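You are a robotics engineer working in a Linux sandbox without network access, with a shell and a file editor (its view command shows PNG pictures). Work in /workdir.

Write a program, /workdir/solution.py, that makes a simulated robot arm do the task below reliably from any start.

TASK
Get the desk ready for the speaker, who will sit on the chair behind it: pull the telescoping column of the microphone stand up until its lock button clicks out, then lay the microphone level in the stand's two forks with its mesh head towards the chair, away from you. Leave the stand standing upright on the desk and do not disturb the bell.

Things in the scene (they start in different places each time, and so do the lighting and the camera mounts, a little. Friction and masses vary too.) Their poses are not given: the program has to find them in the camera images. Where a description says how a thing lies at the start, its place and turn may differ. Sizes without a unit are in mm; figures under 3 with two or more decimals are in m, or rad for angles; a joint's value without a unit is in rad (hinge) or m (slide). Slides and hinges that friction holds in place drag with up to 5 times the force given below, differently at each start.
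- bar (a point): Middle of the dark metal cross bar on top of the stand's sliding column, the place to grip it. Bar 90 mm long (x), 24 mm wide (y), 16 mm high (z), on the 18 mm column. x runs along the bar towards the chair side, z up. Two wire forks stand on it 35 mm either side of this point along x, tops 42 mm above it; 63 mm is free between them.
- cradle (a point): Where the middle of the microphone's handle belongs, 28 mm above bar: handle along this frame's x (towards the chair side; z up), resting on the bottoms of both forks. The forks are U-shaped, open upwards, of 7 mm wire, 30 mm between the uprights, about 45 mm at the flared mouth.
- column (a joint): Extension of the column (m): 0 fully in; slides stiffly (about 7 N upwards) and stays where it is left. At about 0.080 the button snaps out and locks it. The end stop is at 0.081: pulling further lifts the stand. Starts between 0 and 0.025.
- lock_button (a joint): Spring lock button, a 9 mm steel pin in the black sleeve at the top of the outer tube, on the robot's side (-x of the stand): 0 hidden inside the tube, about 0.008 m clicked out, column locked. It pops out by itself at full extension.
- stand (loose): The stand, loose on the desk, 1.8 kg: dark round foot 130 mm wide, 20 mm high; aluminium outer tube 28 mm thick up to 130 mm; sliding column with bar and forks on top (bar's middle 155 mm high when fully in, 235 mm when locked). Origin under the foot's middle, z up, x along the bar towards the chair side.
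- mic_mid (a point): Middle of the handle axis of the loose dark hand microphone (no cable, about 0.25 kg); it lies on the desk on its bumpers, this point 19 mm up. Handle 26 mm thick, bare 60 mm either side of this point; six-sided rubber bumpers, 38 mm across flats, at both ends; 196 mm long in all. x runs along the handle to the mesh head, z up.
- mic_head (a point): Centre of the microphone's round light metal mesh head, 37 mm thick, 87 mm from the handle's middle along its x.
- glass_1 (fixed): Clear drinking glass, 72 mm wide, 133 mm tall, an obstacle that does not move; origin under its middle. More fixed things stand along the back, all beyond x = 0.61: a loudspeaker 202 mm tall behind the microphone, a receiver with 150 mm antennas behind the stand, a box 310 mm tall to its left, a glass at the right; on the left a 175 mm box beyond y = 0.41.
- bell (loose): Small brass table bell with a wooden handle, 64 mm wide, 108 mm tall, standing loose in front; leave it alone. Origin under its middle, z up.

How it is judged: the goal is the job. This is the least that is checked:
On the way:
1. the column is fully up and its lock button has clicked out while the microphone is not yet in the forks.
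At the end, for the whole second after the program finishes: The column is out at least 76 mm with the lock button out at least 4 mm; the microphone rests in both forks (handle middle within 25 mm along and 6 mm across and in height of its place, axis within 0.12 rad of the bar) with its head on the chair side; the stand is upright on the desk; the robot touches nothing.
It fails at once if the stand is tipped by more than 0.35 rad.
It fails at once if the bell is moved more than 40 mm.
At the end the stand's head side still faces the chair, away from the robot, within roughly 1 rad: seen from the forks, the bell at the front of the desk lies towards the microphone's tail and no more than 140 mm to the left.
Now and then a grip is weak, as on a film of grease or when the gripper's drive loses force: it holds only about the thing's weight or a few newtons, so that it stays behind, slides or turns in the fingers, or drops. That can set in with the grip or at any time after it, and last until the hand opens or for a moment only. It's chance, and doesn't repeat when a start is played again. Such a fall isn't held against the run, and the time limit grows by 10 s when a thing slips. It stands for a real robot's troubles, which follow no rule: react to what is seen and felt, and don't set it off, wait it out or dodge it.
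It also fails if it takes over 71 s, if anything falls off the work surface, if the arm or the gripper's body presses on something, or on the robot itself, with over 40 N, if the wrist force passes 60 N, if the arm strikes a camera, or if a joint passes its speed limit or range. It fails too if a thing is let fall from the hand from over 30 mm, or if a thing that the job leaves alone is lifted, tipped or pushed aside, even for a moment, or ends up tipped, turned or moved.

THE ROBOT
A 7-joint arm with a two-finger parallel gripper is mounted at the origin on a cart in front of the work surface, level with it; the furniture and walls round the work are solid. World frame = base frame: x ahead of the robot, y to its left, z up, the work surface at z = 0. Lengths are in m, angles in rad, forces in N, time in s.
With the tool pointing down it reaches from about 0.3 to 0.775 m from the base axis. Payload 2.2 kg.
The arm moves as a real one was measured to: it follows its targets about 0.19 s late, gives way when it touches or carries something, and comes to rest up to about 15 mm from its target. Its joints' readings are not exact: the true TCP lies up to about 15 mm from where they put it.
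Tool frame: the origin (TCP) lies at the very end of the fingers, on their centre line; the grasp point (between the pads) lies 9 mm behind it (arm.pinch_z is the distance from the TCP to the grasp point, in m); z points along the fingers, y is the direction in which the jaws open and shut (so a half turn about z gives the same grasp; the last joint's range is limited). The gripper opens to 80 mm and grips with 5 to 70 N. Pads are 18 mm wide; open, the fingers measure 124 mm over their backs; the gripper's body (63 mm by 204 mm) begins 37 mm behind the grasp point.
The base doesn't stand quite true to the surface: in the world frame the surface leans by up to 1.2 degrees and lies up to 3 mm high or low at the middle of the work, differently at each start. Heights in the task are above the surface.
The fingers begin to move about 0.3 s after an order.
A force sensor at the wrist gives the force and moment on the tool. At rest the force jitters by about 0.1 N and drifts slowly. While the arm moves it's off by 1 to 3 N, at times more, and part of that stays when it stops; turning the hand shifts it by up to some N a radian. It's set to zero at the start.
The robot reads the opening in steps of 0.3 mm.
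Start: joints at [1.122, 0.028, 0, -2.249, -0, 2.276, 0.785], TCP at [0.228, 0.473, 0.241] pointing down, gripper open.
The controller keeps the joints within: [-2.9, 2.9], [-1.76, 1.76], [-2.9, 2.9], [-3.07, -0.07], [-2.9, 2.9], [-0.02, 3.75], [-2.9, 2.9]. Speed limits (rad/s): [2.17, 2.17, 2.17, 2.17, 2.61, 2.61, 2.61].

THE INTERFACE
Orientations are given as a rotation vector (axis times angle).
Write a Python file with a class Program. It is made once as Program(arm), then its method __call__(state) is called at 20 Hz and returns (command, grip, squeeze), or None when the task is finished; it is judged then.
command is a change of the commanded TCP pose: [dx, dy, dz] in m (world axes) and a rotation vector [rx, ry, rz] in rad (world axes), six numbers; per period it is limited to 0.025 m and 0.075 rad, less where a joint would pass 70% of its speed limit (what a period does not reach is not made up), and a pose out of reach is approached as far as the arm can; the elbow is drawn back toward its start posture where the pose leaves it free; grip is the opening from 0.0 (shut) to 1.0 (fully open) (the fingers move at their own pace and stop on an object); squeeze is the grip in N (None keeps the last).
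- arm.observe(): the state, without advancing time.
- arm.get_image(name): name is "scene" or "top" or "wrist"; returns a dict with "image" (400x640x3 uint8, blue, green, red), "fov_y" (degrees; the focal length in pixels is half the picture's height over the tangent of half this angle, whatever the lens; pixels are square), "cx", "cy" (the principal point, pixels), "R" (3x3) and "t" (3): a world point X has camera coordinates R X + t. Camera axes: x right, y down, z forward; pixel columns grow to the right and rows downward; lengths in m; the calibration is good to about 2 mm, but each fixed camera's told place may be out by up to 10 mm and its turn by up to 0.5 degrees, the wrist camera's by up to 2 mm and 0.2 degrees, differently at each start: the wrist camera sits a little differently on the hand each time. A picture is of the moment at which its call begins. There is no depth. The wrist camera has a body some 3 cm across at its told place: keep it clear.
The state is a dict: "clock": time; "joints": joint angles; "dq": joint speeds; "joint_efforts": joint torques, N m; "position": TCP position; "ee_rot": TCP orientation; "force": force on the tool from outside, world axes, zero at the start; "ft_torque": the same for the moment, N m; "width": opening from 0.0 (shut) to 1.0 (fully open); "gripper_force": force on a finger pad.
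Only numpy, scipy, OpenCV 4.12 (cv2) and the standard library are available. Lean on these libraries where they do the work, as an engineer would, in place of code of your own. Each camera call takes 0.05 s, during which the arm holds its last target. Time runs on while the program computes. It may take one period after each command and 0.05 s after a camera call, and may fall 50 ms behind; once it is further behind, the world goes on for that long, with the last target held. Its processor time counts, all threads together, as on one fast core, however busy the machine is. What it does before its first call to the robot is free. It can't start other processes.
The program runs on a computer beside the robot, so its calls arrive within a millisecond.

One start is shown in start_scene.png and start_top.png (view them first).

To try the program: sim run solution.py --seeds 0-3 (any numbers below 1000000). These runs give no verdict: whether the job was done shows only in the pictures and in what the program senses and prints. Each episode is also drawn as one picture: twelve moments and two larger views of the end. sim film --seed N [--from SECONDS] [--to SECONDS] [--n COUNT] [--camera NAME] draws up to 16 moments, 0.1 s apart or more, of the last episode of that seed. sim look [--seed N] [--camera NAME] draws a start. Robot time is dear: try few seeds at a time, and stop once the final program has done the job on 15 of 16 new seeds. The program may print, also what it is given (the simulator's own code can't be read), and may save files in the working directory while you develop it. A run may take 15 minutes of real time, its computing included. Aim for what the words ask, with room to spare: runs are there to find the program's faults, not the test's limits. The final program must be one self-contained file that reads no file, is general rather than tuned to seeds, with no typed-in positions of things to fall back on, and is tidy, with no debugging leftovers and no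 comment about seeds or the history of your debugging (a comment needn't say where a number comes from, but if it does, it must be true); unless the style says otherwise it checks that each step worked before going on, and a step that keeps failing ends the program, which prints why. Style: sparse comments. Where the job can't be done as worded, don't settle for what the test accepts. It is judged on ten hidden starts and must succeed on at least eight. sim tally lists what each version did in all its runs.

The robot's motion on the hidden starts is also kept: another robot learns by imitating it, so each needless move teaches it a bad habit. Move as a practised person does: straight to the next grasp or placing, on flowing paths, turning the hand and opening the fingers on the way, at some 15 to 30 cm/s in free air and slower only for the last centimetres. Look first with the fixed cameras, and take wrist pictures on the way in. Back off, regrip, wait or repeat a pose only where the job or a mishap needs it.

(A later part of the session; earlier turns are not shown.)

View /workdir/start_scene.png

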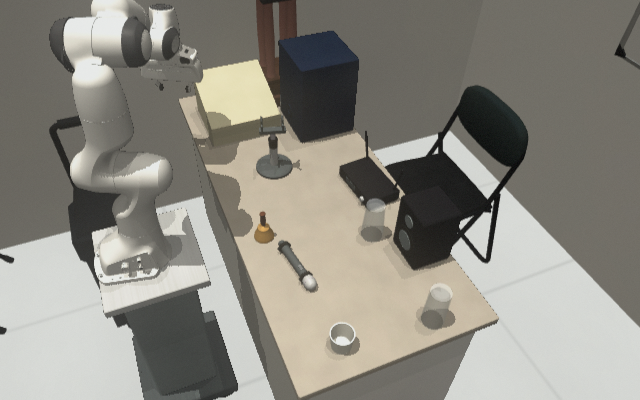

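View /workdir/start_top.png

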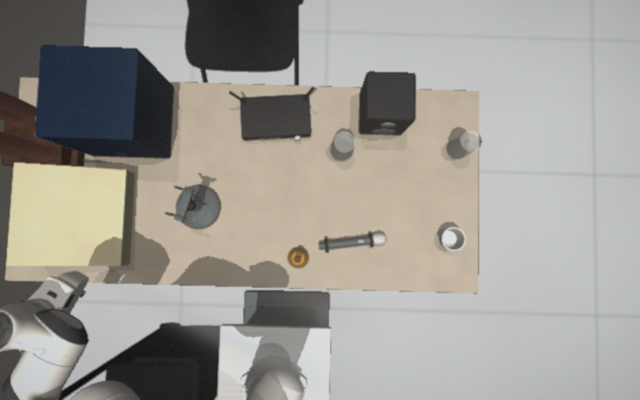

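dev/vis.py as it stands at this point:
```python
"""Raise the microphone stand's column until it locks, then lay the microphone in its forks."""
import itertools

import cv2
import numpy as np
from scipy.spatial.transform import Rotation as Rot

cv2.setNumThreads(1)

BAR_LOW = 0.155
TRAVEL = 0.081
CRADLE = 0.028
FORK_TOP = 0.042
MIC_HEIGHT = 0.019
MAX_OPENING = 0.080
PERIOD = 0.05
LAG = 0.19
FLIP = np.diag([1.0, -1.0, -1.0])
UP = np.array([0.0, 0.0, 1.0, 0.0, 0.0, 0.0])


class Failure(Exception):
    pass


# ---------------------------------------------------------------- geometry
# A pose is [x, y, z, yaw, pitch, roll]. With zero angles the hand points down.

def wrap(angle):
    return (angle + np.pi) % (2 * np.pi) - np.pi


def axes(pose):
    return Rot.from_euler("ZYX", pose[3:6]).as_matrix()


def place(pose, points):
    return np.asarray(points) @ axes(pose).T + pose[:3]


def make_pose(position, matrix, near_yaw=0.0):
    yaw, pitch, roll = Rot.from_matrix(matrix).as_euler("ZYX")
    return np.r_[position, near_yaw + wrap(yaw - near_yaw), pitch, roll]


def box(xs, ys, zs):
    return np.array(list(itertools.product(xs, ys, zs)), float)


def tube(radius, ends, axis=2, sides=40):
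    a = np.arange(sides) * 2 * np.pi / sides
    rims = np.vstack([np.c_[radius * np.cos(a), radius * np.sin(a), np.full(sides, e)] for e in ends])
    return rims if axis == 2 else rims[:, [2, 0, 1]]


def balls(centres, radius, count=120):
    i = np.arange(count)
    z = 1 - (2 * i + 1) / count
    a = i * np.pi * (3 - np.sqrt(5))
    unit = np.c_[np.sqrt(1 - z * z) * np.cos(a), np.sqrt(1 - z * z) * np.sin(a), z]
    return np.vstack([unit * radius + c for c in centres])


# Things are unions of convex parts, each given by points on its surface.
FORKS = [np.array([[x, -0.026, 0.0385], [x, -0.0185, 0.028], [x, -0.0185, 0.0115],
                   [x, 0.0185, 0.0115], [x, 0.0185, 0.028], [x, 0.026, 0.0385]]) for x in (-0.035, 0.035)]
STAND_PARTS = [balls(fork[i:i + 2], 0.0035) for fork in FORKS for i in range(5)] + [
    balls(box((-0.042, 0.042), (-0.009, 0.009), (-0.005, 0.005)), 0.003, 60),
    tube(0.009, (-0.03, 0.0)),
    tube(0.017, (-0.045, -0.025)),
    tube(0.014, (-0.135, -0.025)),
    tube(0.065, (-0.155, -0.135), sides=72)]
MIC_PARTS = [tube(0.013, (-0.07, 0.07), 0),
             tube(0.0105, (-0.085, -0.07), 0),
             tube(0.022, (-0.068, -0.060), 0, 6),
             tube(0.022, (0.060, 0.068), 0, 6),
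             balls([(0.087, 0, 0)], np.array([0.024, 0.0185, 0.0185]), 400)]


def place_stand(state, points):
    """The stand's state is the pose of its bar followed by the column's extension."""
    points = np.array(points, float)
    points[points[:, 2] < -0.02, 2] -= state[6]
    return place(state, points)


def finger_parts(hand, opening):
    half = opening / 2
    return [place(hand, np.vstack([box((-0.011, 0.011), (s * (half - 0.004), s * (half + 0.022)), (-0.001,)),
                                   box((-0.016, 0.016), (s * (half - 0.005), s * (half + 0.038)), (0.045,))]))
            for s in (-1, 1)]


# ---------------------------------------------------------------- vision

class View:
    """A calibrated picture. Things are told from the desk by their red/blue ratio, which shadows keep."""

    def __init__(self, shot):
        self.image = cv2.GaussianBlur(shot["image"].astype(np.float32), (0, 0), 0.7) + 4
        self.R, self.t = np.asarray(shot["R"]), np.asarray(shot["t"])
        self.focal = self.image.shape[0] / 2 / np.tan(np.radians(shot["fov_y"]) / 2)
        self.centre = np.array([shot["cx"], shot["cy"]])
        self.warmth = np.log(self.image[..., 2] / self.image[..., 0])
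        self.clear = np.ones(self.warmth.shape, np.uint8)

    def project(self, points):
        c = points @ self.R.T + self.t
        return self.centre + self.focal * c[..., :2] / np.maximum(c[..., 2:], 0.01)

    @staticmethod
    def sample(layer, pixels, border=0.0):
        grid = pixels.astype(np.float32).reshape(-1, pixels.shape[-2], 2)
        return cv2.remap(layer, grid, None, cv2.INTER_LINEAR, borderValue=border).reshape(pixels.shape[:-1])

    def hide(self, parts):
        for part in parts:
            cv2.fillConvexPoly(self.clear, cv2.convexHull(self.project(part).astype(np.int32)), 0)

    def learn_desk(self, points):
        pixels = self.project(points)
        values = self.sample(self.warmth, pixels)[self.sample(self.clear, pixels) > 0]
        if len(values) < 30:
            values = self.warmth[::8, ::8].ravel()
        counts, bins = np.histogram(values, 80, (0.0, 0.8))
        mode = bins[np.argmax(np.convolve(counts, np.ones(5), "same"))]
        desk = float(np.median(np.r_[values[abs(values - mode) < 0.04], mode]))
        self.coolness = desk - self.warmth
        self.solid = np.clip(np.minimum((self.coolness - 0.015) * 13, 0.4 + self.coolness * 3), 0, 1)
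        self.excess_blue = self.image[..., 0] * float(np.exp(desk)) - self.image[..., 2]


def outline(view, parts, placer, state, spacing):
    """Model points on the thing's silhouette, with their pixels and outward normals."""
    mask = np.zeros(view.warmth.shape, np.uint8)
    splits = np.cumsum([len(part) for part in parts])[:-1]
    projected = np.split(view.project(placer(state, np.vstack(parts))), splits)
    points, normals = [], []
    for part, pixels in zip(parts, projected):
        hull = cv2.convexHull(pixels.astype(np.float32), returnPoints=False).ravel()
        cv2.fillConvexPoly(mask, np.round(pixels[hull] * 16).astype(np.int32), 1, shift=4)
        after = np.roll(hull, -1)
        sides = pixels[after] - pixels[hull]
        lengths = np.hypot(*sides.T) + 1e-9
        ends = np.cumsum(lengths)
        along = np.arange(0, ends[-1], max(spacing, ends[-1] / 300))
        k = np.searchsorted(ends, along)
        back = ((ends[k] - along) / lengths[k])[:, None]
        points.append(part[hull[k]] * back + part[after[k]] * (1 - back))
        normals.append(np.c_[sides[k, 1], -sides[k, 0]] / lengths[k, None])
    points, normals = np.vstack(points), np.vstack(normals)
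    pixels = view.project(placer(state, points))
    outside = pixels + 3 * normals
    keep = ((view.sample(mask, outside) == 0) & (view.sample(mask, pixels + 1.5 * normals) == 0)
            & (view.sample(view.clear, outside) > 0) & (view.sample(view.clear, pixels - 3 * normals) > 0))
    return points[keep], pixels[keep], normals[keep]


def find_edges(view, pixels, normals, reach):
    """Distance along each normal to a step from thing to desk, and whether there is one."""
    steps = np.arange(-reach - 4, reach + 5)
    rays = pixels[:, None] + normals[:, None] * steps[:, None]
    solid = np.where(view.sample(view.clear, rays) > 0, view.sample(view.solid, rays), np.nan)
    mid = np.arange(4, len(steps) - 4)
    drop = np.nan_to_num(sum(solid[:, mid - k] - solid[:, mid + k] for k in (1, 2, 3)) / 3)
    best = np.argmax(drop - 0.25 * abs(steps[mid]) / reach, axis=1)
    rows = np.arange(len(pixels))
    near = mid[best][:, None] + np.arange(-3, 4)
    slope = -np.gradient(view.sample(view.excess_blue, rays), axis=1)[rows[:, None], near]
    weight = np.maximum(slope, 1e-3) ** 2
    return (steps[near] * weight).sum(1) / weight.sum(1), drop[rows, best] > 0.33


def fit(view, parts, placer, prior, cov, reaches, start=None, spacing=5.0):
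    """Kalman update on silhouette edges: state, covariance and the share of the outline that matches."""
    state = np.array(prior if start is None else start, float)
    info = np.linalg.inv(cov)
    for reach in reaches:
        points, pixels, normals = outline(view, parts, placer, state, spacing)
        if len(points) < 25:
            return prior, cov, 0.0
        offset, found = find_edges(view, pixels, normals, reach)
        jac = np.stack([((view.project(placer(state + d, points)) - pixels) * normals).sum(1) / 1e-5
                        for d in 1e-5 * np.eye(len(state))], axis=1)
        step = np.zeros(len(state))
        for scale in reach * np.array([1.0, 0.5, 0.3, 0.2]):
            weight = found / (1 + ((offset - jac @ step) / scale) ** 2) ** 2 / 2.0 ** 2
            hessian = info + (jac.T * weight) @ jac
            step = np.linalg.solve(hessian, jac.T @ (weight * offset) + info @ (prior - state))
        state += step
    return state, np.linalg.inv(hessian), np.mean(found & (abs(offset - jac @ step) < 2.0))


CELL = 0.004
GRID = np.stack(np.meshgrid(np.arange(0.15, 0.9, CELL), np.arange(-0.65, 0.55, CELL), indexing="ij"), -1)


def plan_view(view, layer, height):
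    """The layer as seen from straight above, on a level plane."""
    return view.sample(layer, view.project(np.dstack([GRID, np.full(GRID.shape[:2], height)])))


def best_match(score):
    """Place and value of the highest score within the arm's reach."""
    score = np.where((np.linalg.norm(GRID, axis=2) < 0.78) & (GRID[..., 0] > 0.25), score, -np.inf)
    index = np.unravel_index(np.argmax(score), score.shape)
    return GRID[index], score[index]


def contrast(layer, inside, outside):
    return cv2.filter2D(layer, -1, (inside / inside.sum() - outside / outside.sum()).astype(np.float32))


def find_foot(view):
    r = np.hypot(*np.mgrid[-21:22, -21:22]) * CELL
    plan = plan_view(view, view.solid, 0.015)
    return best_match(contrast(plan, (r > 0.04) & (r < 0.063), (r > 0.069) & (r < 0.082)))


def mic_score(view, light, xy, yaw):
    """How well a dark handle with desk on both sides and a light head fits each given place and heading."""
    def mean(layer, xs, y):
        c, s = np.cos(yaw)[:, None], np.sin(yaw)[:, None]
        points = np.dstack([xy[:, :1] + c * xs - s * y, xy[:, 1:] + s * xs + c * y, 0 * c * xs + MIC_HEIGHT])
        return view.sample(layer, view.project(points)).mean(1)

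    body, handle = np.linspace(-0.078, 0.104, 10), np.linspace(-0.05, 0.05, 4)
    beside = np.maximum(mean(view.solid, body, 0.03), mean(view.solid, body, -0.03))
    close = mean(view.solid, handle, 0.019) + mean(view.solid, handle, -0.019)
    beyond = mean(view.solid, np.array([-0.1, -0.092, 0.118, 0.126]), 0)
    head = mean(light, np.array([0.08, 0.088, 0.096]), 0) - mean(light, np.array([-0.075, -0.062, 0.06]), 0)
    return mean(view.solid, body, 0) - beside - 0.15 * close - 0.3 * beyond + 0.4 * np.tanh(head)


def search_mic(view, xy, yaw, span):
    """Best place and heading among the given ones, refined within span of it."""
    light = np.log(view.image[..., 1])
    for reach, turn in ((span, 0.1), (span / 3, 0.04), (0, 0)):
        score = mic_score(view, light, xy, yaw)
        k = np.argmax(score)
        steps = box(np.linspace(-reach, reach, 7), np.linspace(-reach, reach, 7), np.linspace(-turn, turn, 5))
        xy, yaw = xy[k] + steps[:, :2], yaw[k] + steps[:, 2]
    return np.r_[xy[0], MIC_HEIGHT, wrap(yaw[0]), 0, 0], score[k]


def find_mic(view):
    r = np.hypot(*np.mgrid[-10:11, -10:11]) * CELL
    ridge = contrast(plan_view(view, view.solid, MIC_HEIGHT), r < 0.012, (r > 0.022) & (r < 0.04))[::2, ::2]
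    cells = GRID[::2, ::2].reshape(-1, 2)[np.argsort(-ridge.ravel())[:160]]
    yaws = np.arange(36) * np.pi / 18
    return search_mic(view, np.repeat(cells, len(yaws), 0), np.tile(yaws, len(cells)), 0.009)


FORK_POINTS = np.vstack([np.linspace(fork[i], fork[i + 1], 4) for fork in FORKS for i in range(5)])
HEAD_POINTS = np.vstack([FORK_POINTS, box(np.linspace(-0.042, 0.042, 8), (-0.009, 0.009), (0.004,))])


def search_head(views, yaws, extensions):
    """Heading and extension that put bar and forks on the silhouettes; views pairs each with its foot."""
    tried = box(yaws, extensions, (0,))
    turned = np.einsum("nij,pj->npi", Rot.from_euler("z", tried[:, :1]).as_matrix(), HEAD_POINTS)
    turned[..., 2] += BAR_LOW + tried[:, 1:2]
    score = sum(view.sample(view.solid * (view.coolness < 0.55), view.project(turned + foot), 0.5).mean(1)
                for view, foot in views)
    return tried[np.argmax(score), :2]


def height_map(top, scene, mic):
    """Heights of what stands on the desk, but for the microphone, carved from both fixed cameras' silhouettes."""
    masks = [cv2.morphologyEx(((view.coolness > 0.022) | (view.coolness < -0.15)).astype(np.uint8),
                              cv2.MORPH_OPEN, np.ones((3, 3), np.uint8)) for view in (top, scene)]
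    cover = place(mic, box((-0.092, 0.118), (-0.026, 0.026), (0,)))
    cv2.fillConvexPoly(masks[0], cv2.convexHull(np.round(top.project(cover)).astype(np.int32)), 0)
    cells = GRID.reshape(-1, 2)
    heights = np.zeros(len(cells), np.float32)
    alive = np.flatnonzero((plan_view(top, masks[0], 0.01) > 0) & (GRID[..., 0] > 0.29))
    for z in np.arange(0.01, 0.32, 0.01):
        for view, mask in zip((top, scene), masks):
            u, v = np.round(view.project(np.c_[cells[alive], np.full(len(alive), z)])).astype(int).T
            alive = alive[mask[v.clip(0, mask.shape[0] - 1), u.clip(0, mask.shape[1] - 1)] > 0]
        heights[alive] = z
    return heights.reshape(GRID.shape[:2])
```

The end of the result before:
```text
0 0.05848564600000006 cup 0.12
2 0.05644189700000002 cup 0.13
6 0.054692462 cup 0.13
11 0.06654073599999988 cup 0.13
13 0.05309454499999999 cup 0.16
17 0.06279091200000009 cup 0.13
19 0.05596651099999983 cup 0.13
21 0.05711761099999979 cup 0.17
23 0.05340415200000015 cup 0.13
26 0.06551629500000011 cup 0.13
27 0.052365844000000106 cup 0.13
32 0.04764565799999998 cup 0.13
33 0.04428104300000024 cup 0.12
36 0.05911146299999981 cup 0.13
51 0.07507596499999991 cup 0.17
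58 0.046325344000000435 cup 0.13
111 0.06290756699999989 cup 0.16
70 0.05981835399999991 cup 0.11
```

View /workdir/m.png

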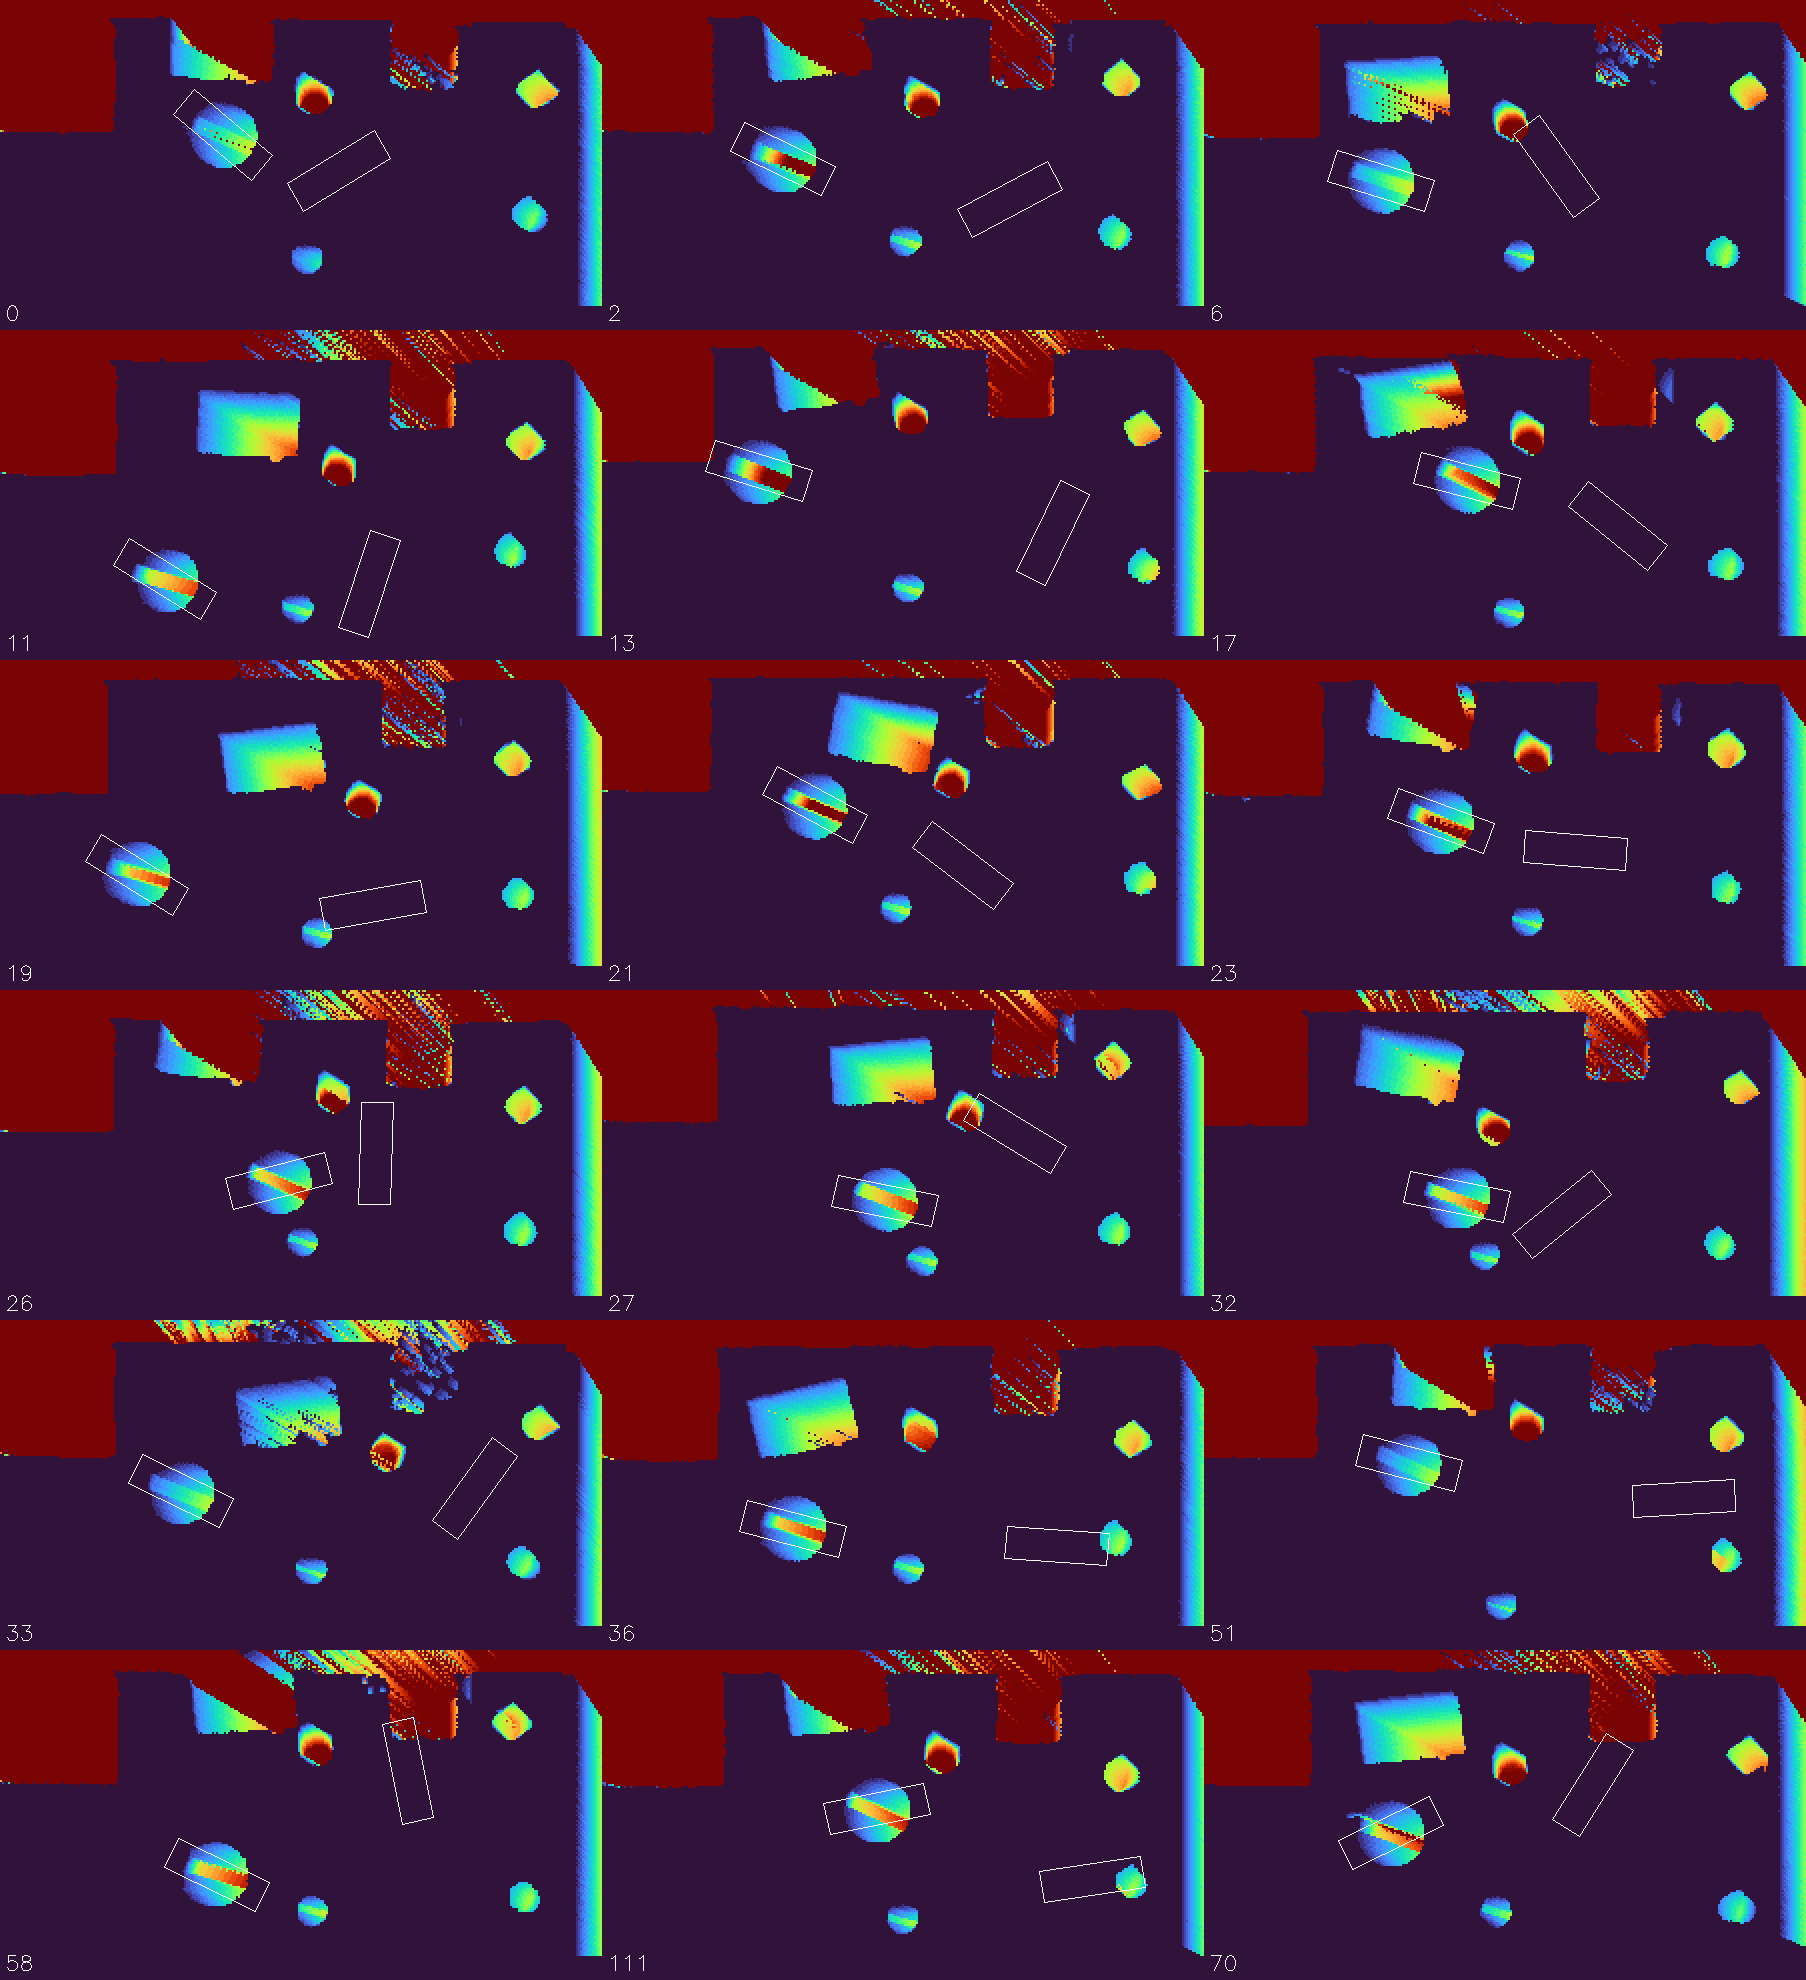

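```bash
cd /workdir; python3 - <<'E'
s=open('dev/vis.py').read()
s=s[:s.index("def height_map")]
s=s.replace("MAX_OPENING = 0.080\n","MIC_BALANCE = 0.005\nBAR_GRIP_HEIGHT = 0.007\nMAX_OPENING = 0.080\n")
s=s.replace("\nCELL = 0.004","\nWORK_AREA = box(np.linspace(0.33, 0.65, 25), np.linspace(-0.5, 0.35, 60), (0,))\nCELL = 0.004")
s=s.replace('''    def __init__(self, shot):''','''    def __init__(self, shot, hidden=()):''')
a=s.index("    def hide(self");b=s.index("        values = self.sample(self.warmth")
s=s[:a]+"    def desk_warmth(self):\n        pixels = self.project(WORK_AREA)\n"+s[b:]
a=s.index("        desk = float(np.median");b=s.index("\n\ndef outline")
tail=s[a:b].split("\n",1)
s=s[:a]+tail[0].replace("desk =","return")+"\n"+s[b:]
s=s.replace("        self.clear = np.ones(self.warmth.shape, np.uint8)\n","""        self.clear = np.ones(self.warmth.shape, np.uint8)
        for part in hidden:
            cv2.fillConvexPoly(self.clear, cv2.convexHull(self.project(part).astype(np.int32)), 0)
        desk = self.desk_warmth()
"""+tail[1])
s+='''def spread(*sigmas):
    return np.diag(np.square(sigmas))


# ---------------------------------------------------------------- obstacles

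HAND_POINTS = np.vstack([
    box((-0.01, 0.01), (-0.04, 0.04), (0.0,)),
    box((-0.012, 0.012), (-0.052, 0.052), (0.03,)),
    box((-0.0315, 0, 0.0315), np.linspace(-0.102, 0.102, 9), (0.046, 0.08, 0.12)),
    box((0.05, 0.085), (-0.035, 0, 0.035), (0.073, 0.11)),
    tube(0.055, (0.14, 0.2), sides=10)])
MIC_POINTS = box(np.linspace(-0.11, 0.11, 9), (-0.02, 0.02), (-0.012,))


class Obstacles:
    """What stands on the desk as upright prisms, carved from both fixed cameras' silhouettes."""

    def __init__(self, top, scene, foot, mic):
        self.shift = np.zeros(2)  # from the top camera's idea of a place to the arm's
        masks = [self.silhouettes(view) for view in (top, scene)]
        cover = place(mic, box((-0.092, 0.118), (-0.026, 0.026), (0,)))
        cv2.fillConvexPoly(masks[0], cv2.convexHull(np.round(top.project(cover)).astype(np.int32)), 0)
        from_stand = np.linalg.norm(GRID - foot, axis=2)
        alive = np.flatnonzero((plan_view(top, masks[0], 0.01) > 0) & (GRID[..., 0] > 0.29) & (from_stand > 0.075))
        hull = np.zeros(GRID.shape[:2])
        for z in np.arange(0.01, 0.2, 0.01):
            for view, mask in zip((top, scene), masks):
                points = np.c_[GRID.reshape(-1, 2)[alive], np.full(len(alive), z)]
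                u, v = np.round(view.project(points)).astype(int).T
                alive = alive[mask[v.clip(0, mask.shape[0] - 1), u.clip(0, mask.shape[1] - 1)] > 0]
            hull.flat[alive] = z

        self.prisms = []
        brass = plan_view(top, top.coolness, 0.02) < -0.15
        large = np.zeros(hull.shape, bool)
        count, labels = cv2.connectedComponents((hull > 0.025).astype(np.uint8))
        for label in range(1, count):
            cells = labels == label
            area = cells.sum() * CELL ** 2
            if area > 0.008:
                large |= cells
            elif area > 0.001 and brass[cells].mean() > 0.5:
                handle = np.linalg.norm(GRID - GRID[cells].mean(0), axis=2) < 0.018
                self.prisms += [self.prism(cells, 0.06), self.prism(handle, 0.115)]
            elif area > 0.001:
                # Seen from above at a slant, a cup's or glass's hull comes out too high.
                self.prisms.append(self.prism(cells, np.clip(np.median(hull[cells]) - 0.03, 0.06, 0.14)))
        blue = plan_view(top, cv2.medianBlur(top.coolness, 5), 0.31) > 0.2
        self.tall_box = self.prism(large & blue, 0.315)
        self.prisms += [self.prism(large, 0.21), self.tall_box, self.prism(from_stand < 0.055, 0.28)]

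    @staticmethod
    def silhouettes(view):
        dark = view.image[..., 1] < 0.25 * np.median(view.image[::4, ::4, 1])
        mask = ((view.coolness > 0.022) | (view.coolness < -0.15) | dark).astype(np.uint8)
        return cv2.medianBlur(mask, 5)

    @staticmethod
    def prism(cells, height):
        out, within = (cv2.distanceTransform(m.astype(np.uint8), cv2.DIST_L2, 5).clip(0, 100) for m in (~cells, cells))
        return (out - within) * CELL, height

    def clearance(self, poses, points, prisms=None):
        """For each pose, the least distance from the carried points to any prism."""
        poses = np.atleast_2d(poses)
        world = points @ Rot.from_euler("ZYX", poses[:, 3:]).as_matrix().transpose(0, 2, 1) + poses[:, None, :3]
        cells = ((world[..., :2] - self.shift - GRID[0, 0]) / CELL)[..., ::-1]
        return np.min([np.maximum(View.sample(distance, cells, 1.0), world[..., 2] - height).min(1)
                       for distance, height in prisms or self.prisms], axis=0)


# ---------------------------------------------------------------- motion

RAMP = 0.5
SPEED = 0.28


def progress(elapsed, duration):
    """Share of a stroke done: steady speed between two cosine ramps."""
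    ramp = min(RAMP, duration / 2)
    t = np.clip(elapsed, 0, duration)

    def run_up(x):
        c = np.clip(x, 0, ramp)
        return (c - ramp / np.pi * np.sin(np.pi * c / ramp)) / 2 + np.maximum(x - ramp, 0)

    return (run_up(t) - run_up(t - duration + ramp)) / (duration - ramp)


def last_joint(pose):
    return np.arctan2(pose[1], pose[0]) + np.pi / 4 - pose[3]


def stroke_time(start, delta, speed=SPEED):
    cruise = max(np.linalg.norm(delta[:3]) / speed, np.linalg.norm(delta[3:]) / 1.3,
                 abs(last_joint(start + delta) - last_joint(start)) / 1.5, 0.005)
    return cruise + RAMP if cruise > RAMP else 2 * np.sqrt(cruise * RAMP)


class Path:
    """The hand's wanted pose over time, as a sum of overlapping strokes."""

    def __init__(self, pose):
        self.now = 0.0
        self.reset(pose)

    def reset(self, pose):
        self.origin, self.goal, self.strokes, self.end = pose.copy(), pose.copy(), [], self.now

    def at(self, time):
        return self.origin + sum(delta * progress(time - begin, duration) for begin, duration, delta in self.strokes)

    def add(self, delta, duration, delay=0.0):
        self.strokes.append((self.now + delay, duration, delta))
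        self.goal = self.goal + delta
        self.end = max(self.end, self.now + delay + duration)

    def append(self, delta, speed, earliest=0.0):
        """A stroke that takes over as the planned ones fade."""
        self.add(delta, stroke_time(self.goal, delta, speed), max(earliest, self.end - self.now - 0.8 * RAMP))

    def done(self, after=0.0):
        return self.now >= self.end + after

    def transfer(self, goal, height, obstacles, points, straight=0.0):
        """Rise to height, cross and come down, overlapping the three as far as the obstacles allow."""
        start, height = self.goal, max(height, self.goal[2], goal[2])
        rise, cross, fall = UP * (height - start[2]), (goal - start) * (1 - UP), UP * (goal[2] - height)
        t_rise, t_cross, t_fall = (stroke_time(start, delta, 0.9 * SPEED) for delta in (rise, cross, fall))

        def head_start(end, up, t_up, away, least):
            t = np.linspace(0, t_up, 16)[:, None]
            vertical = end + up * progress(t, t_up)
            needed = np.minimum(obstacles.clearance(vertical, points) - 0.002, 0.03)
            for delay in np.arange(0, t_up, 0.15):
                if up[2] * progress(delay + 0.1, t_up) >= least and np.all(
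                        obstacles.clearance(vertical + away * progress(t - delay, t_cross), points) >= needed):
                    return delay
            return max(t_up - 0.1, 0.0)

        cross_at = head_start(start, rise, t_rise, cross, straight)
        fall_at = cross_at + t_cross + head_start(goal, -fall, t_fall, -cross, -0.3 * fall[2]) - t_fall
        self.add(rise, t_rise)
        self.add(cross, t_cross, cross_at)
        self.add(fall, t_fall, max(fall_at, 0.5 * t_rise))


# ---------------------------------------------------------------- the job

class Program:
    def __init__(self, arm):
        self.arm = arm
        self.path = None
        self.steps = self.job()
        self.opening, self.squeeze = MAX_OPENING, 40.0
        self.trim = np.zeros(6)
        self.trimming = True

    def __call__(self, state):
        self.hand = make_pose(state["position"], Rot.from_rotvec(state["ee_rot"]).as_matrix() @ FLIP,
                              self.hand[3] if self.path else 0.0)
        self.force = np.array(state["force"])
        self.width = state["width"] * MAX_OPENING
        if self.path is None:
            self.path, self.sent, self.clock = Path(self.hand), self.hand.copy(), state["clock"]
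        self.path.now += min(state["clock"] - self.clock, 1.5 * PERIOD)
        self.clock = state["clock"]
        try:
            next(self.steps)
        except StopIteration:
            return None
        except Failure as failure:
            print("Stopped:", failure)
            return None
        return self.command(), self.opening / MAX_OPENING, self.squeeze

    def command(self):
        """Follow the path; at low speed, trim away what the arm falls short by."""
        now = self.path.now
        if self.trimming:
            due = self.path.at(now - LAG)
            rate = (self.path.at(now) - self.path.at(now - 2 * LAG)) / (2 * LAG)
            pace = np.linalg.norm(rate[:3]) / 0.04 + np.linalg.norm(rate[3:]) / 0.2
            self.trim += 0.1 * (due - self.hand) / (1 + pace ** 2)
            limit = np.array([0.02, 0.02, 0.02, 0.15, 0.06, 0.06])
            self.trim = self.trim.clip(-limit, limit)
        step = self.path.at(now + PERIOD) + self.trim - self.sent
        step /= max(1, np.linalg.norm(step[:3]) / 0.024, np.linalg.norm(step[3:]) / 0.072,
                    abs(last_joint(self.sent + step) - last_joint(self.sent)) / 0.085)
        turn = Rot.from_matrix(axes(self.sent + step) @ axes(self.sent).T).as_rotvec()
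        self.sent = self.sent + step
        return np.r_[step[:3], turn]

    def job(self):
        self.survey()
        yield
        for _ in range(4):
            if (yield from self.raise_column()):
                break
        else:
            raise Failure("the column would not come up and lock")
        for _ in range(5):
            if (yield from self.pick_mic()) and (yield from self.lay_mic()):
                print("Done: the column is locked and the microphone lies in the forks.")
                return
            yield from self.find_mic_again()
        raise Failure("the microphone could not be brought into the forks")

    # ------------------------------------------------------------ looking

    def survey(self):
        views = [View(self.arm.get_image(name)) for name in ("top", "scene")]
        top, scene = views
        (foot, foot_score), (scene_foot, _) = map(find_foot, views)
        mic, score = find_mic(top)
        if foot_score < 0.5 or score < 0.6:
            raise Failure("the stand or the microphone is not to be seen")
        sights = [(view, np.r_[xy, 0]) for view, xy in zip(views, (foot, scene_foot))
                  if np.linalg.norm(xy - foot) < 0.07]
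        yaw, extension = search_head(sights, np.arange(-1, 1.01, 0.05), np.arange(0, 0.026, 0.005))
        self.stand = np.r_[foot, BAR_LOW + extension, yaw, 0, 0, extension]
        self.stand_cov = spread(0.02, 0.02, 0.012, 0.15, 0.02, 0.02, 0.008)
        self.stand_seen_from = None
        self.mapped_foot = foot

        near = box(np.arange(-0.048, 0.05, 0.006), np.arange(-0.048, 0.05, 0.006), (0,))[:, :2] + mic[:2]
        scene_mic, _ = search_mic(scene, near, np.full(len(near), mic[3]), 0.006)
        scene.t = scene.t + scene.R @ (scene_mic - mic)[:3]
        self.obstacles = Obstacles(top, scene, foot, mic)
        self.mapped_mic = mic

    def wrist_view(self, hidden=()):
        shot = self.arm.get_image("wrist")
        return View(shot, [*finger_parts(self.hand, self.width), *hidden])

    def look_at_stand(self, view=None):
        view = view or self.wrist_view()
        start, cov, reaches = self.stand, self.stand_cov, (12, 6, 4)
        if self.stand_seen_from is None:
            foot = fit(view, STAND_PARTS[-1:], place_stand, start, cov, (36, 16, 6))[0]
            base = place_stand(foot, [(0, 0, -BAR_LOW)])[0]
            yaw, extension = search_head([(view, base)], start[3] + np.arange(-0.3, 0.31, 0.05),
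                                         np.arange(0, 0.026, 0.005))
            start, reaches = np.r_[base + UP[:3] * (BAR_LOW + extension), yaw, 0, 0, extension], (20, 12, 6, 4)
        else:
            drift = min(0.001 + 0.03 * np.linalg.norm((self.hand - self.stand_seen_from)[:4]), 0.004)
            cov = cov + spread(drift, drift, drift / 2, 0.01, 0.005, 0.005, 0.0003)
        state, cov, quality = fit(view, STAND_PARTS, place_stand, self.stand, cov, reaches, start)
        if quality > 0.62:
            self.stand, self.stand_cov, self.stand_seen_from = state, cov, self.hand
            self.obstacles.shift = state[:2] - self.mapped_foot
        return quality > 0.62

    def look_at_mic(self):
        view, start = self.wrist_view(), self.mic
        if not self.mic_seen and self.mic[2] < 0.1:
            near = box(np.arange(-0.042, 0.043, 0.007), np.arange(-0.042, 0.043, 0.007), (-0.12, 0, 0.12))
            start, _ = search_mic(view, self.mic[:2] + near[:, :2], self.mic[3] + near[:, 2], 0.006)
            start[3] = self.mic[3] + wrap(start[3] - self.mic[3])
        cov = self.mic_cov + spread(0.003, 0.003, 0.002, 0.01, 0.01, 0.01)
        state, cov, quality = fit(view, MIC_PARTS, place, self.mic, cov, (16, 10, 6, 4), start)
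        if quality > 0.55:
            self.mic, self.mic_cov, self.mic_seen = state, cov, True
            self.obstacles.shift = state[:2] - self.mapped_mic[:2]
        return quality > 0.55

    def look_in_hand(self, view):
        """Update the microphone's pose in the hand, where it may have slid or turned."""
        def placer(state, points):
            return place(self.hand, place(state, points))

        cov = spread(0.015, 0.002, 0.003, 0.01, 0.2, 0.1)
        best, least = None, 0.4
        for slide, turn in ((0, 0), (0, 0.35), (0, -0.35), (0.025, 0), (-0.025, 0)):
            start = self.held + [slide, 0, 0, 0, turn, 0]
            state, _, quality = fit(view, MIC_PARTS, placer, start, cov, (30, 14, 6, 4), spacing=8.0)
            if quality > least:
                best, least = state, quality + 0.05
            if quality > 0.6:
                break
        if best is not None:
            self.held = best

    def look_at_both(self):
        shot, fingers = self.arm.get_image("wrist"), finger_parts(self.hand, self.width)
        self.look_in_hand(View(shot, fingers))
        if np.linalg.norm(self.hand[:2] - self.stand[:2]) < 0.08:
            mic = [place(self.hand, place(self.held, part * [1.02, 1.15, 1.15])) for part in MIC_PARTS]
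            self.look_at_stand(View(shot, fingers + mic))
        return True

    def find_mic_again(self):
        self.opening = max(self.opening, 0.06)
        self.trimming = True
        near_stand = np.linalg.norm(self.hand[:2] - self.stand[:2]) < 0.06
        self.path.append(UP * max((0.33 if near_stand else 0.17) - self.path.goal[2], 0), SPEED)
        yield from self.finish()
        for stepped_aside in (False, True):
            if stepped_aside:
                away = np.r_[0.3, np.copysign(0.3, self.stand[1] - self.mic[1]), 0.38, np.pi / 4, 0, 0]
                self.path.transfer(away, 0, self.obstacles, HAND_POINTS)
                yield from self.finish()
            for name in ("wrist", "top", "scene"):
                before = None
                for _ in range(8):
                    mic, score = find_mic(self.wrist_view() if name == "wrist" else View(self.arm.get_image(name)))
                    yield
                    if score < 0.85:
                        break
                    if before is not None and np.linalg.norm(mic[:2] - before[:2]) < 0.008:
                        mic[:2] -= self.obstacles.shift * (name == "wrist")
                        self.mapped_mic = mic
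                        return
                    before = mic
        raise Failure("the microphone is lost from sight")

    # ------------------------------------------------------------ moving

    def finish(self, after=LAG):
        while not self.path.done(after):
            yield

    def wait_for(self, condition, seconds):
        deadline = self.clock + seconds
        while not condition() and self.clock < deadline:
            yield

    def hand_at(self, point, yaw, pitch, roll):
        """The pose that puts the grasp point on point."""
        pose = np.r_[point, yaw, pitch, roll]
        pose[:3] = place(pose, (0, 0, -self.arm.pinch_z))
        return pose

    def approach(self, target, hover, look, sight, trouble=lambda: False):
        """Follow the planned path to hover above target(), correct it by look(), and go on down.

        Returns "there", "touched", "unseen" or "trouble"."""
        next_look, seen, quiet_force = 0.0, False, self.force
        while not (seen and self.path.done()):
            gap = target() - self.hand
            near = np.linalg.norm(gap[:2]) < sight
            if near and self.clock >= next_look and (-gap[2] > 0.6 * hover or not seen):
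                if look():
                    correction = target() + UP * hover * (not seen) - self.path.goal
                    self.path.add(correction, max(0.5, stroke_time(self.hand, correction, 0.15)))
                    if not seen:
                        self.path.append(-UP * hover, 0.09, earliest=0.2)
                    seen = True
                next_look = self.clock + 0.35
            if trouble():
                return "trouble"
            if -gap[2] > 0.7 * hover:
                quiet_force = 0.9 * quiet_force + 0.1 * self.force
            if np.linalg.norm(self.force - quiet_force) > 7:
                self.path.reset(self.hand)
                return "touched"
            if self.path.done(1.5):
                return "unseen"
            yield
        return "there"

    def grip(self, squeeze, thickness):
        def settled():
            error = self.path.goal - self.hand
            return abs(error[2]) < 0.002 and np.linalg.norm(error[:2]) < 0.003

        yield from self.wait_for(settled, 1.0)
        self.opening, self.squeeze = 0.0, squeeze
        ordered, widths = self.clock, []
        while self.clock < ordered + 2.5:
            yield
            widths.append(self.width)
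            self.trimming = self.width > thickness + 0.008
            if not self.trimming and len(widths) > 3 and np.ptp(widths[-3:]) < 0.0005:
                break
        return abs(self.width - thickness) < 0.004

    def release(self, opening):
        self.opening = opening
        yield from self.wait_for(lambda: self.width > 0.036, 1.5)
        self.trimming = True

    # ------------------------------------------------------------ the column

    def raise_column(self):
        def target(aside=0.0):
            return self.hand_at(place(self.stand, (0, aside, BAR_GRIP_HEIGHT)), *self.stand[3:6])

        asides = np.arange(0, -0.019, -0.003)
        room = self.obstacles.clearance([target(a) for a in asides], HAND_POINTS, [self.obstacles.tall_box])
        aside, hover = asides[np.argmax(np.minimum(room, 0.004))], 0.07
        self.opening = min(0.06 - 2 * aside, MAX_OPENING)
        if self.stand_seen_from is None:
            self.path.transfer(target(aside) + UP * hover, self.stand[2] + 0.12, self.obstacles, HAND_POINTS)
        outcome = yield from self.approach(lambda: target(aside), hover, self.look_at_stand, 0.09)
        if outcome == "unseen":
            raise Failure("the wrist camera cannot make out the stand")
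        at_stop = outcome == "there" and (yield from self.grip(70, 0.024)) and (yield from self.pull())
        yield from self.release(0.06)

        self.stand_cov = self.stand_cov + spread(0.004, 0.004, 0.008, 0.03, 0.01, 0.01, 0.008)
        if at_stop:
            self.set_out_for_mic(straight=0.06)
            yield from self.wait_for(lambda: self.hand[2] > self.stand[2] + 0.035, 2.0)
        else:
            self.path.append(UP * (self.stand[2] + hover - self.path.goal[2]), SPEED)
            yield from self.finish()
        seen = self.measure_column()
        if at_stop and (not seen or self.stand[6] > TRAVEL - 0.006):
            return True
        print(f"The column is not locked ({1000 * self.stand[6]:.0f} mm out): gripping the bar again.")
        self.path.reset(self.path.at(self.path.now))
        self.path.append(target(aside) + UP * hover - self.path.goal, SPEED)
        return False

    def measure_column(self):
        view, guess = self.wrist_view(), self.stand
        for short in (0, 0.012, 0.024):
            self.stand = guess - short * np.r_[UP, 1]
            if self.look_at_stand(view):
                return True
        self.stand = guess
        return False

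    def pull(self):
        """Draw the column up until the end stop is felt, then take the load off it."""
        start, slack_force = self.hand.copy(), self.force[2]
        way, axis = TRAVEL - self.stand[6], np.r_[axes(self.stand)[:, 2] * 0.5 + UP[:3] * 0.5, 0, 0, 0]
        self.path.append(axis * way, 0.11)
        self.path.append(axis * 0.05, 0.03)
        drags, at_stop = [], False
        while not (at_stop or self.path.done(LAG)) and self.width > 0.019:
            yield
            risen, load = self.hand[2] - start[2], slack_force - self.force[2]
            if 0.003 < risen < way - 0.008:
                drags.append(load)
            elif risen >= way - 0.008:
                drag = np.median(drags) if drags else 8.0
                at_stop = load > max(drag + 4, 11) or (risen > way + 0.004 and load > 13)
            if load > 35 or risen > way + 0.014:
                break
        gained = np.clip(self.hand[2] - start[2] - (0 if at_stop else 0.012), 0, way)
        self.stand = self.stand + gained * np.r_[axis, 1]

        self.path.reset(self.path.at(self.path.now))
        if self.width > 0.019:
            self.path.add(UP * (self.hand[2] - self.path.goal[2]), 0.3)
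            self.path.add(-UP * 0.08, 3.0, 0.3)
            yield from self.wait_for(lambda: slack_force - self.force[2] < 6, 3.5)
            self.path.reset(self.path.at(self.path.now))
        return at_stop

    # ------------------------------------------------------------ the microphone

    def mic_grasp(self, along, turn, pitch, roll):
        """Hand pose on the handle; a hand that leans sideways grips higher, to keep a finger off the desk."""
        point = place(self.mic, (along, 0, 0)) + UP[:3] * (0.013 * abs(roll) - 0.001)
        return self.hand_at(point, self.mic[3] + turn, pitch, roll)

    def set_out_for_mic(self, straight=0.0):
        """Choose the plainest grasp with room for the hand, and start towards it."""
        self.mic = self.mapped_mic + np.r_[self.obstacles.shift, 0, 0, 0, 0]
        self.mic_cov, self.mic_seen = spread(0.02, 0.02, 0.01, 0.1, 0.04, 0.04), False
        options = []
        for half_turns in range(-2, 3):
            turn = half_turns * np.pi
            pose = self.mic_grasp(0, turn, 0, 0)
            ends = [yaw for yaw in self.stand[3] + turn + 2 * np.pi * np.arange(-1, 2)
                    if abs(last_joint(np.r_[self.stand[:3], yaw])) < 2.72]
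            if ends and abs(last_joint(pose)) < 2.72:
                turning = abs(pose[3] - self.hand[3]) + abs(ends[0] - pose[3])
                options += [(MIC_BALANCE + shift, turn, pitch, roll, ends[0],
                             turning + 40 * abs(shift) + 4 * abs(pitch) + 3 * abs(roll))
                            for shift, pitch, roll in box((-0.02, 0, 0.012), (-0.3, 0, 0.3), np.linspace(-0.3, 0.3, 5))]
        options = np.array(sorted(options, key=lambda option: option[5]))
        if self.obstacles.clearance(self.mic_grasp(*options[0, :4]), HAND_POINTS)[0] > 0.015:
            options = options[:1]
        room = self.obstacles.clearance([self.mic_grasp(*option[:4]) for option in options], HAND_POINTS)
        best = np.argmin(options[:, 5] - 400 * np.minimum(room, 0.015))
        self.grasp, self.lay_yaw = options[best, :4], options[best, 4]
        self.path.transfer(self.mic_grasp(*self.grasp) + UP * 0.06, self.path.goal[2] + 1.4 * straight,
                           self.obstacles, HAND_POINTS, straight)

    def pick_mic(self):
        if self.path.done():
            self.set_out_for_mic()
        self.opening = 0.06 - 0.05 * abs(self.grasp[3])
        outcome = yield from self.approach(lambda: self.mic_grasp(*self.grasp), 0.06, self.look_at_mic, 0.08)
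        close = np.linalg.norm((self.mic_grasp(*self.grasp) - self.hand)[:3]) < 0.007
        if not (outcome == "there" or close) or not (yield from self.grip(45, 0.026)):
            print(f"No grip on the microphone (approach: {outcome}).")
            yield from self.release(0.05)
            return False
        to_hand = axes(self.hand).T
        self.held = make_pose(to_hand @ (self.mic[:3] - self.hand[:3]), to_hand @ axes(self.mic), self.grasp[1])
        self.held[1], self.held[3] = 0, self.grasp[1]
        return True

    def lay_pose(self):
        """Hand pose that beds the held microphone in the forks, with the fingers between them."""
        facing = np.cos(self.grasp[1])
        direction = axes(self.held)[:, 0]
        along = (UP[:3] * self.arm.pinch_z - self.held[:3]) @ direction
        pose = np.r_[place(self.stand, (np.clip(along / 2, -0.013, 0.013), 0, CRADLE)),
                     self.lay_yaw + wrap(self.stand[3] - self.held[3] - self.lay_yaw),
                     facing * np.clip(self.stand[4] - self.held[4], -0.33, 0.33), facing * self.stand[5]]
        pose[:3] = place(pose, -self.held[:3] - along * direction)
        return pose

    def lay_mic(self):
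        def trouble():
            return self.width < 0.018 or abs(self.held[0]) > 0.03

        picked_at, hover = self.path.goal, 0.045
        self.trimming = True
        self.path.transfer(self.lay_pose() + UP * hover, self.lay_pose()[2] + 0.07, self.obstacles,
                           np.vstack([HAND_POINTS, MIC_POINTS]), straight=0.03)
        outcome = yield from self.approach(self.lay_pose, hover, self.look_at_both, 0.2, trouble)
        if outcome != "trouble":
            yield from self.bed_down()
        yield from self.release(0.055)
        self.path.append(UP * 0.07, 0.2)
        yield from self.finish()
        return self.mic_in_forks()

    def bed_down(self):
        yield from self.finish()

    def mic_in_forks(self):
        seat = np.r_[place(self.stand, (0, 0, CRADLE)), self.stand[3:5], self.held[5]]
        mic, _, quality = fit(self.wrist_view(), MIC_PARTS, place, seat,
                              spread(0.012, 0.005, 0.005, 0.05, 0.05, 0.3), (24, 12, 6, 4))
        error = axes(seat).T @ (mic - seat)[:3]
        return quality > 0.3 and np.all(abs(error) < (0.024, 0.007, 0.007)) and np.all(abs(mic - seat)[3:5] < 0.1)
'''
open('solution.py','w').write(s)
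E
cat > dev/tail.py <<'E'

import pickle,time
np.set_printoptions(precision=4,suppress=True,linewidth=200)
_fit=fit; _P=Program; _cur=[None]
def fit(view,parts,placer,prior,cov,reaches,start=None,spacing=5.0):
    r=_fit(view,parts,placer,prior,cov,reaches,start,spacing); s=_cur[0]
    if len(parts)>1:
        s.fits.append((s.clock,len(s.ims)-1,placer.__name__,r[0].copy(),r[2],s.hand.copy()))
    return r
class _Arm:
    def __init__(s,a,p): s.a=a;s.p=p;s.pinch_z=a.pinch_z;s.observe=a.observe
    def get_image(s,n):
        c=s.a.get_image(n);s.p.ims.append(dict(c,name=n,clock=s.p.clock,hand=s.p.hand,width=s.p.width));return c
class Program(_P):
    def __init__(s,arm):
        s.log=[];s.ims=[];s.fits=[];_cur[0]=s;super().__init__(_Arm(arm,s))
    def stage(s):
        g=s.steps;n=[]
        while g is not None: n.append(g.__name__);g=g.gi_yieldfrom
        return '/'.join(n[1:])
    def fault(s,r): return r
    def __call__(s,st):
        t=time.process_time();r=super().__call__(st)
        s.log.append((st,s.hand,s.path.at(s.path.now),s.trim.copy(),s.stage(),time.process_time()-t))
        if len(s.log)==1: s.f=open('/workdir/data/r%d.pkl'%time.time_ns(),'wb');s.n=[0,0]
        pickle.dump((s.log[-1],s.ims[s.n[0]:],s.fits[s.n[1]:]),s.f);s.f.flush();s.n=[len(s.ims),len(s.fits)]
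        if r is None: print('grasp',getattr(s,'grasp',None),'stand',s.stand)
        return r and s.fault(r)
E
cat > dev/lib.py <<'E'
import pickle,sys,glob,os
sys.path.insert(0,'/workdir')
from solution import *
np.set_printoptions(precision=4,suppress=True,linewidth=220)
def load(p):
    if not str(p).endswith('pkl'): p=f'/workdir/data/e{p}.pkl'
    f=open(p,'rb');L,I,F=[],[],[]
    while 1:
        try: a,b,c=pickle.load(f)
        except Exception: break
        L.append(a);I+=b;F+=c
    return L,I,F
E
cat > dev/go.sh <<'E'
cd /workdir; cat solution.py dev/tail.py $EXTRA > dev/dbg.py
for s in "$@"; do sim run dev/dbg.py --seeds $s | grep -v '^1 run'; mv data/r*.pkl data/e$s.pkl; done
E
cat > dev/show.py <<'E'
from lib import *
L,I,F=load(sys.argv[1]);a,b,k=(float(x) for x in sys.argv[2:5]) if len(sys.argv)>2 else (0,0,1)
for st,h,r,tr,n,dt in [l for l in L if a<=l[0]['clock']<b][::int(k)]:
    print(f"{st['clock']:5.2f}",' '.join(f'{x*1000:6.1f}' for x in h[:3]),f'{h[3]:5.2f} e',' '.join(f'{x*1000:4.0f}' for x in r-h),'tr',' '.join(f'{x*1000:3.0f}' for x in tr[:3]),'F',' '.join(f'{x:5.1f}' for x in st['force']),f"w {st['width']*80:.1f} {st['gripper_force']:.0f}",n,f'{dt:.2f}' if dt>.02 else '')
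for f in F:
  if b==0 or a<=f[0]<b: print(f'{f[0]:.2f}',f[1],f[2],f[3],round(f[4],2),'hand',f[5][:4])
out=[]
for i,c in enumerate(I):
    if c['name']!='wrist': continue
    im=c['image'].copy();v=View(c);fs=[f for f in F if f[1]==i]
    for n in set(f[2] for f in fs):
        f=max((f for f in fs if f[2]==n),key=lambda f:f[4])
        pl={'place':place,'place_stand':place_stand}.get(n,lambda s,p:place(f[5],place(s,p)))
        for p in outline(v,STAND_PARTS if n=='place_stand' else MIC_PARTS,pl,f[3],7)[1]: cv2.circle(im,tuple(np.round(p).astype(int)),1,(0,0,255),-1)
    cv2.putText(im,f"{i} {c['clock']:.1f}",(5,25),0,.8,(255,0,0),2);out.append(cv2.resize(im,(480,300),interpolation=cv2.INTER_AREA))
while len(out)%4: out.append(out[0]*0)
cv2.imwrite('/workdir/m.png',np.vstack([np.hstack(out[i:i+4]) for i in range(0,len(out),4)]))
E
bash dev/go.sh 1; python3 dev/show.py 1 0 99 2
```

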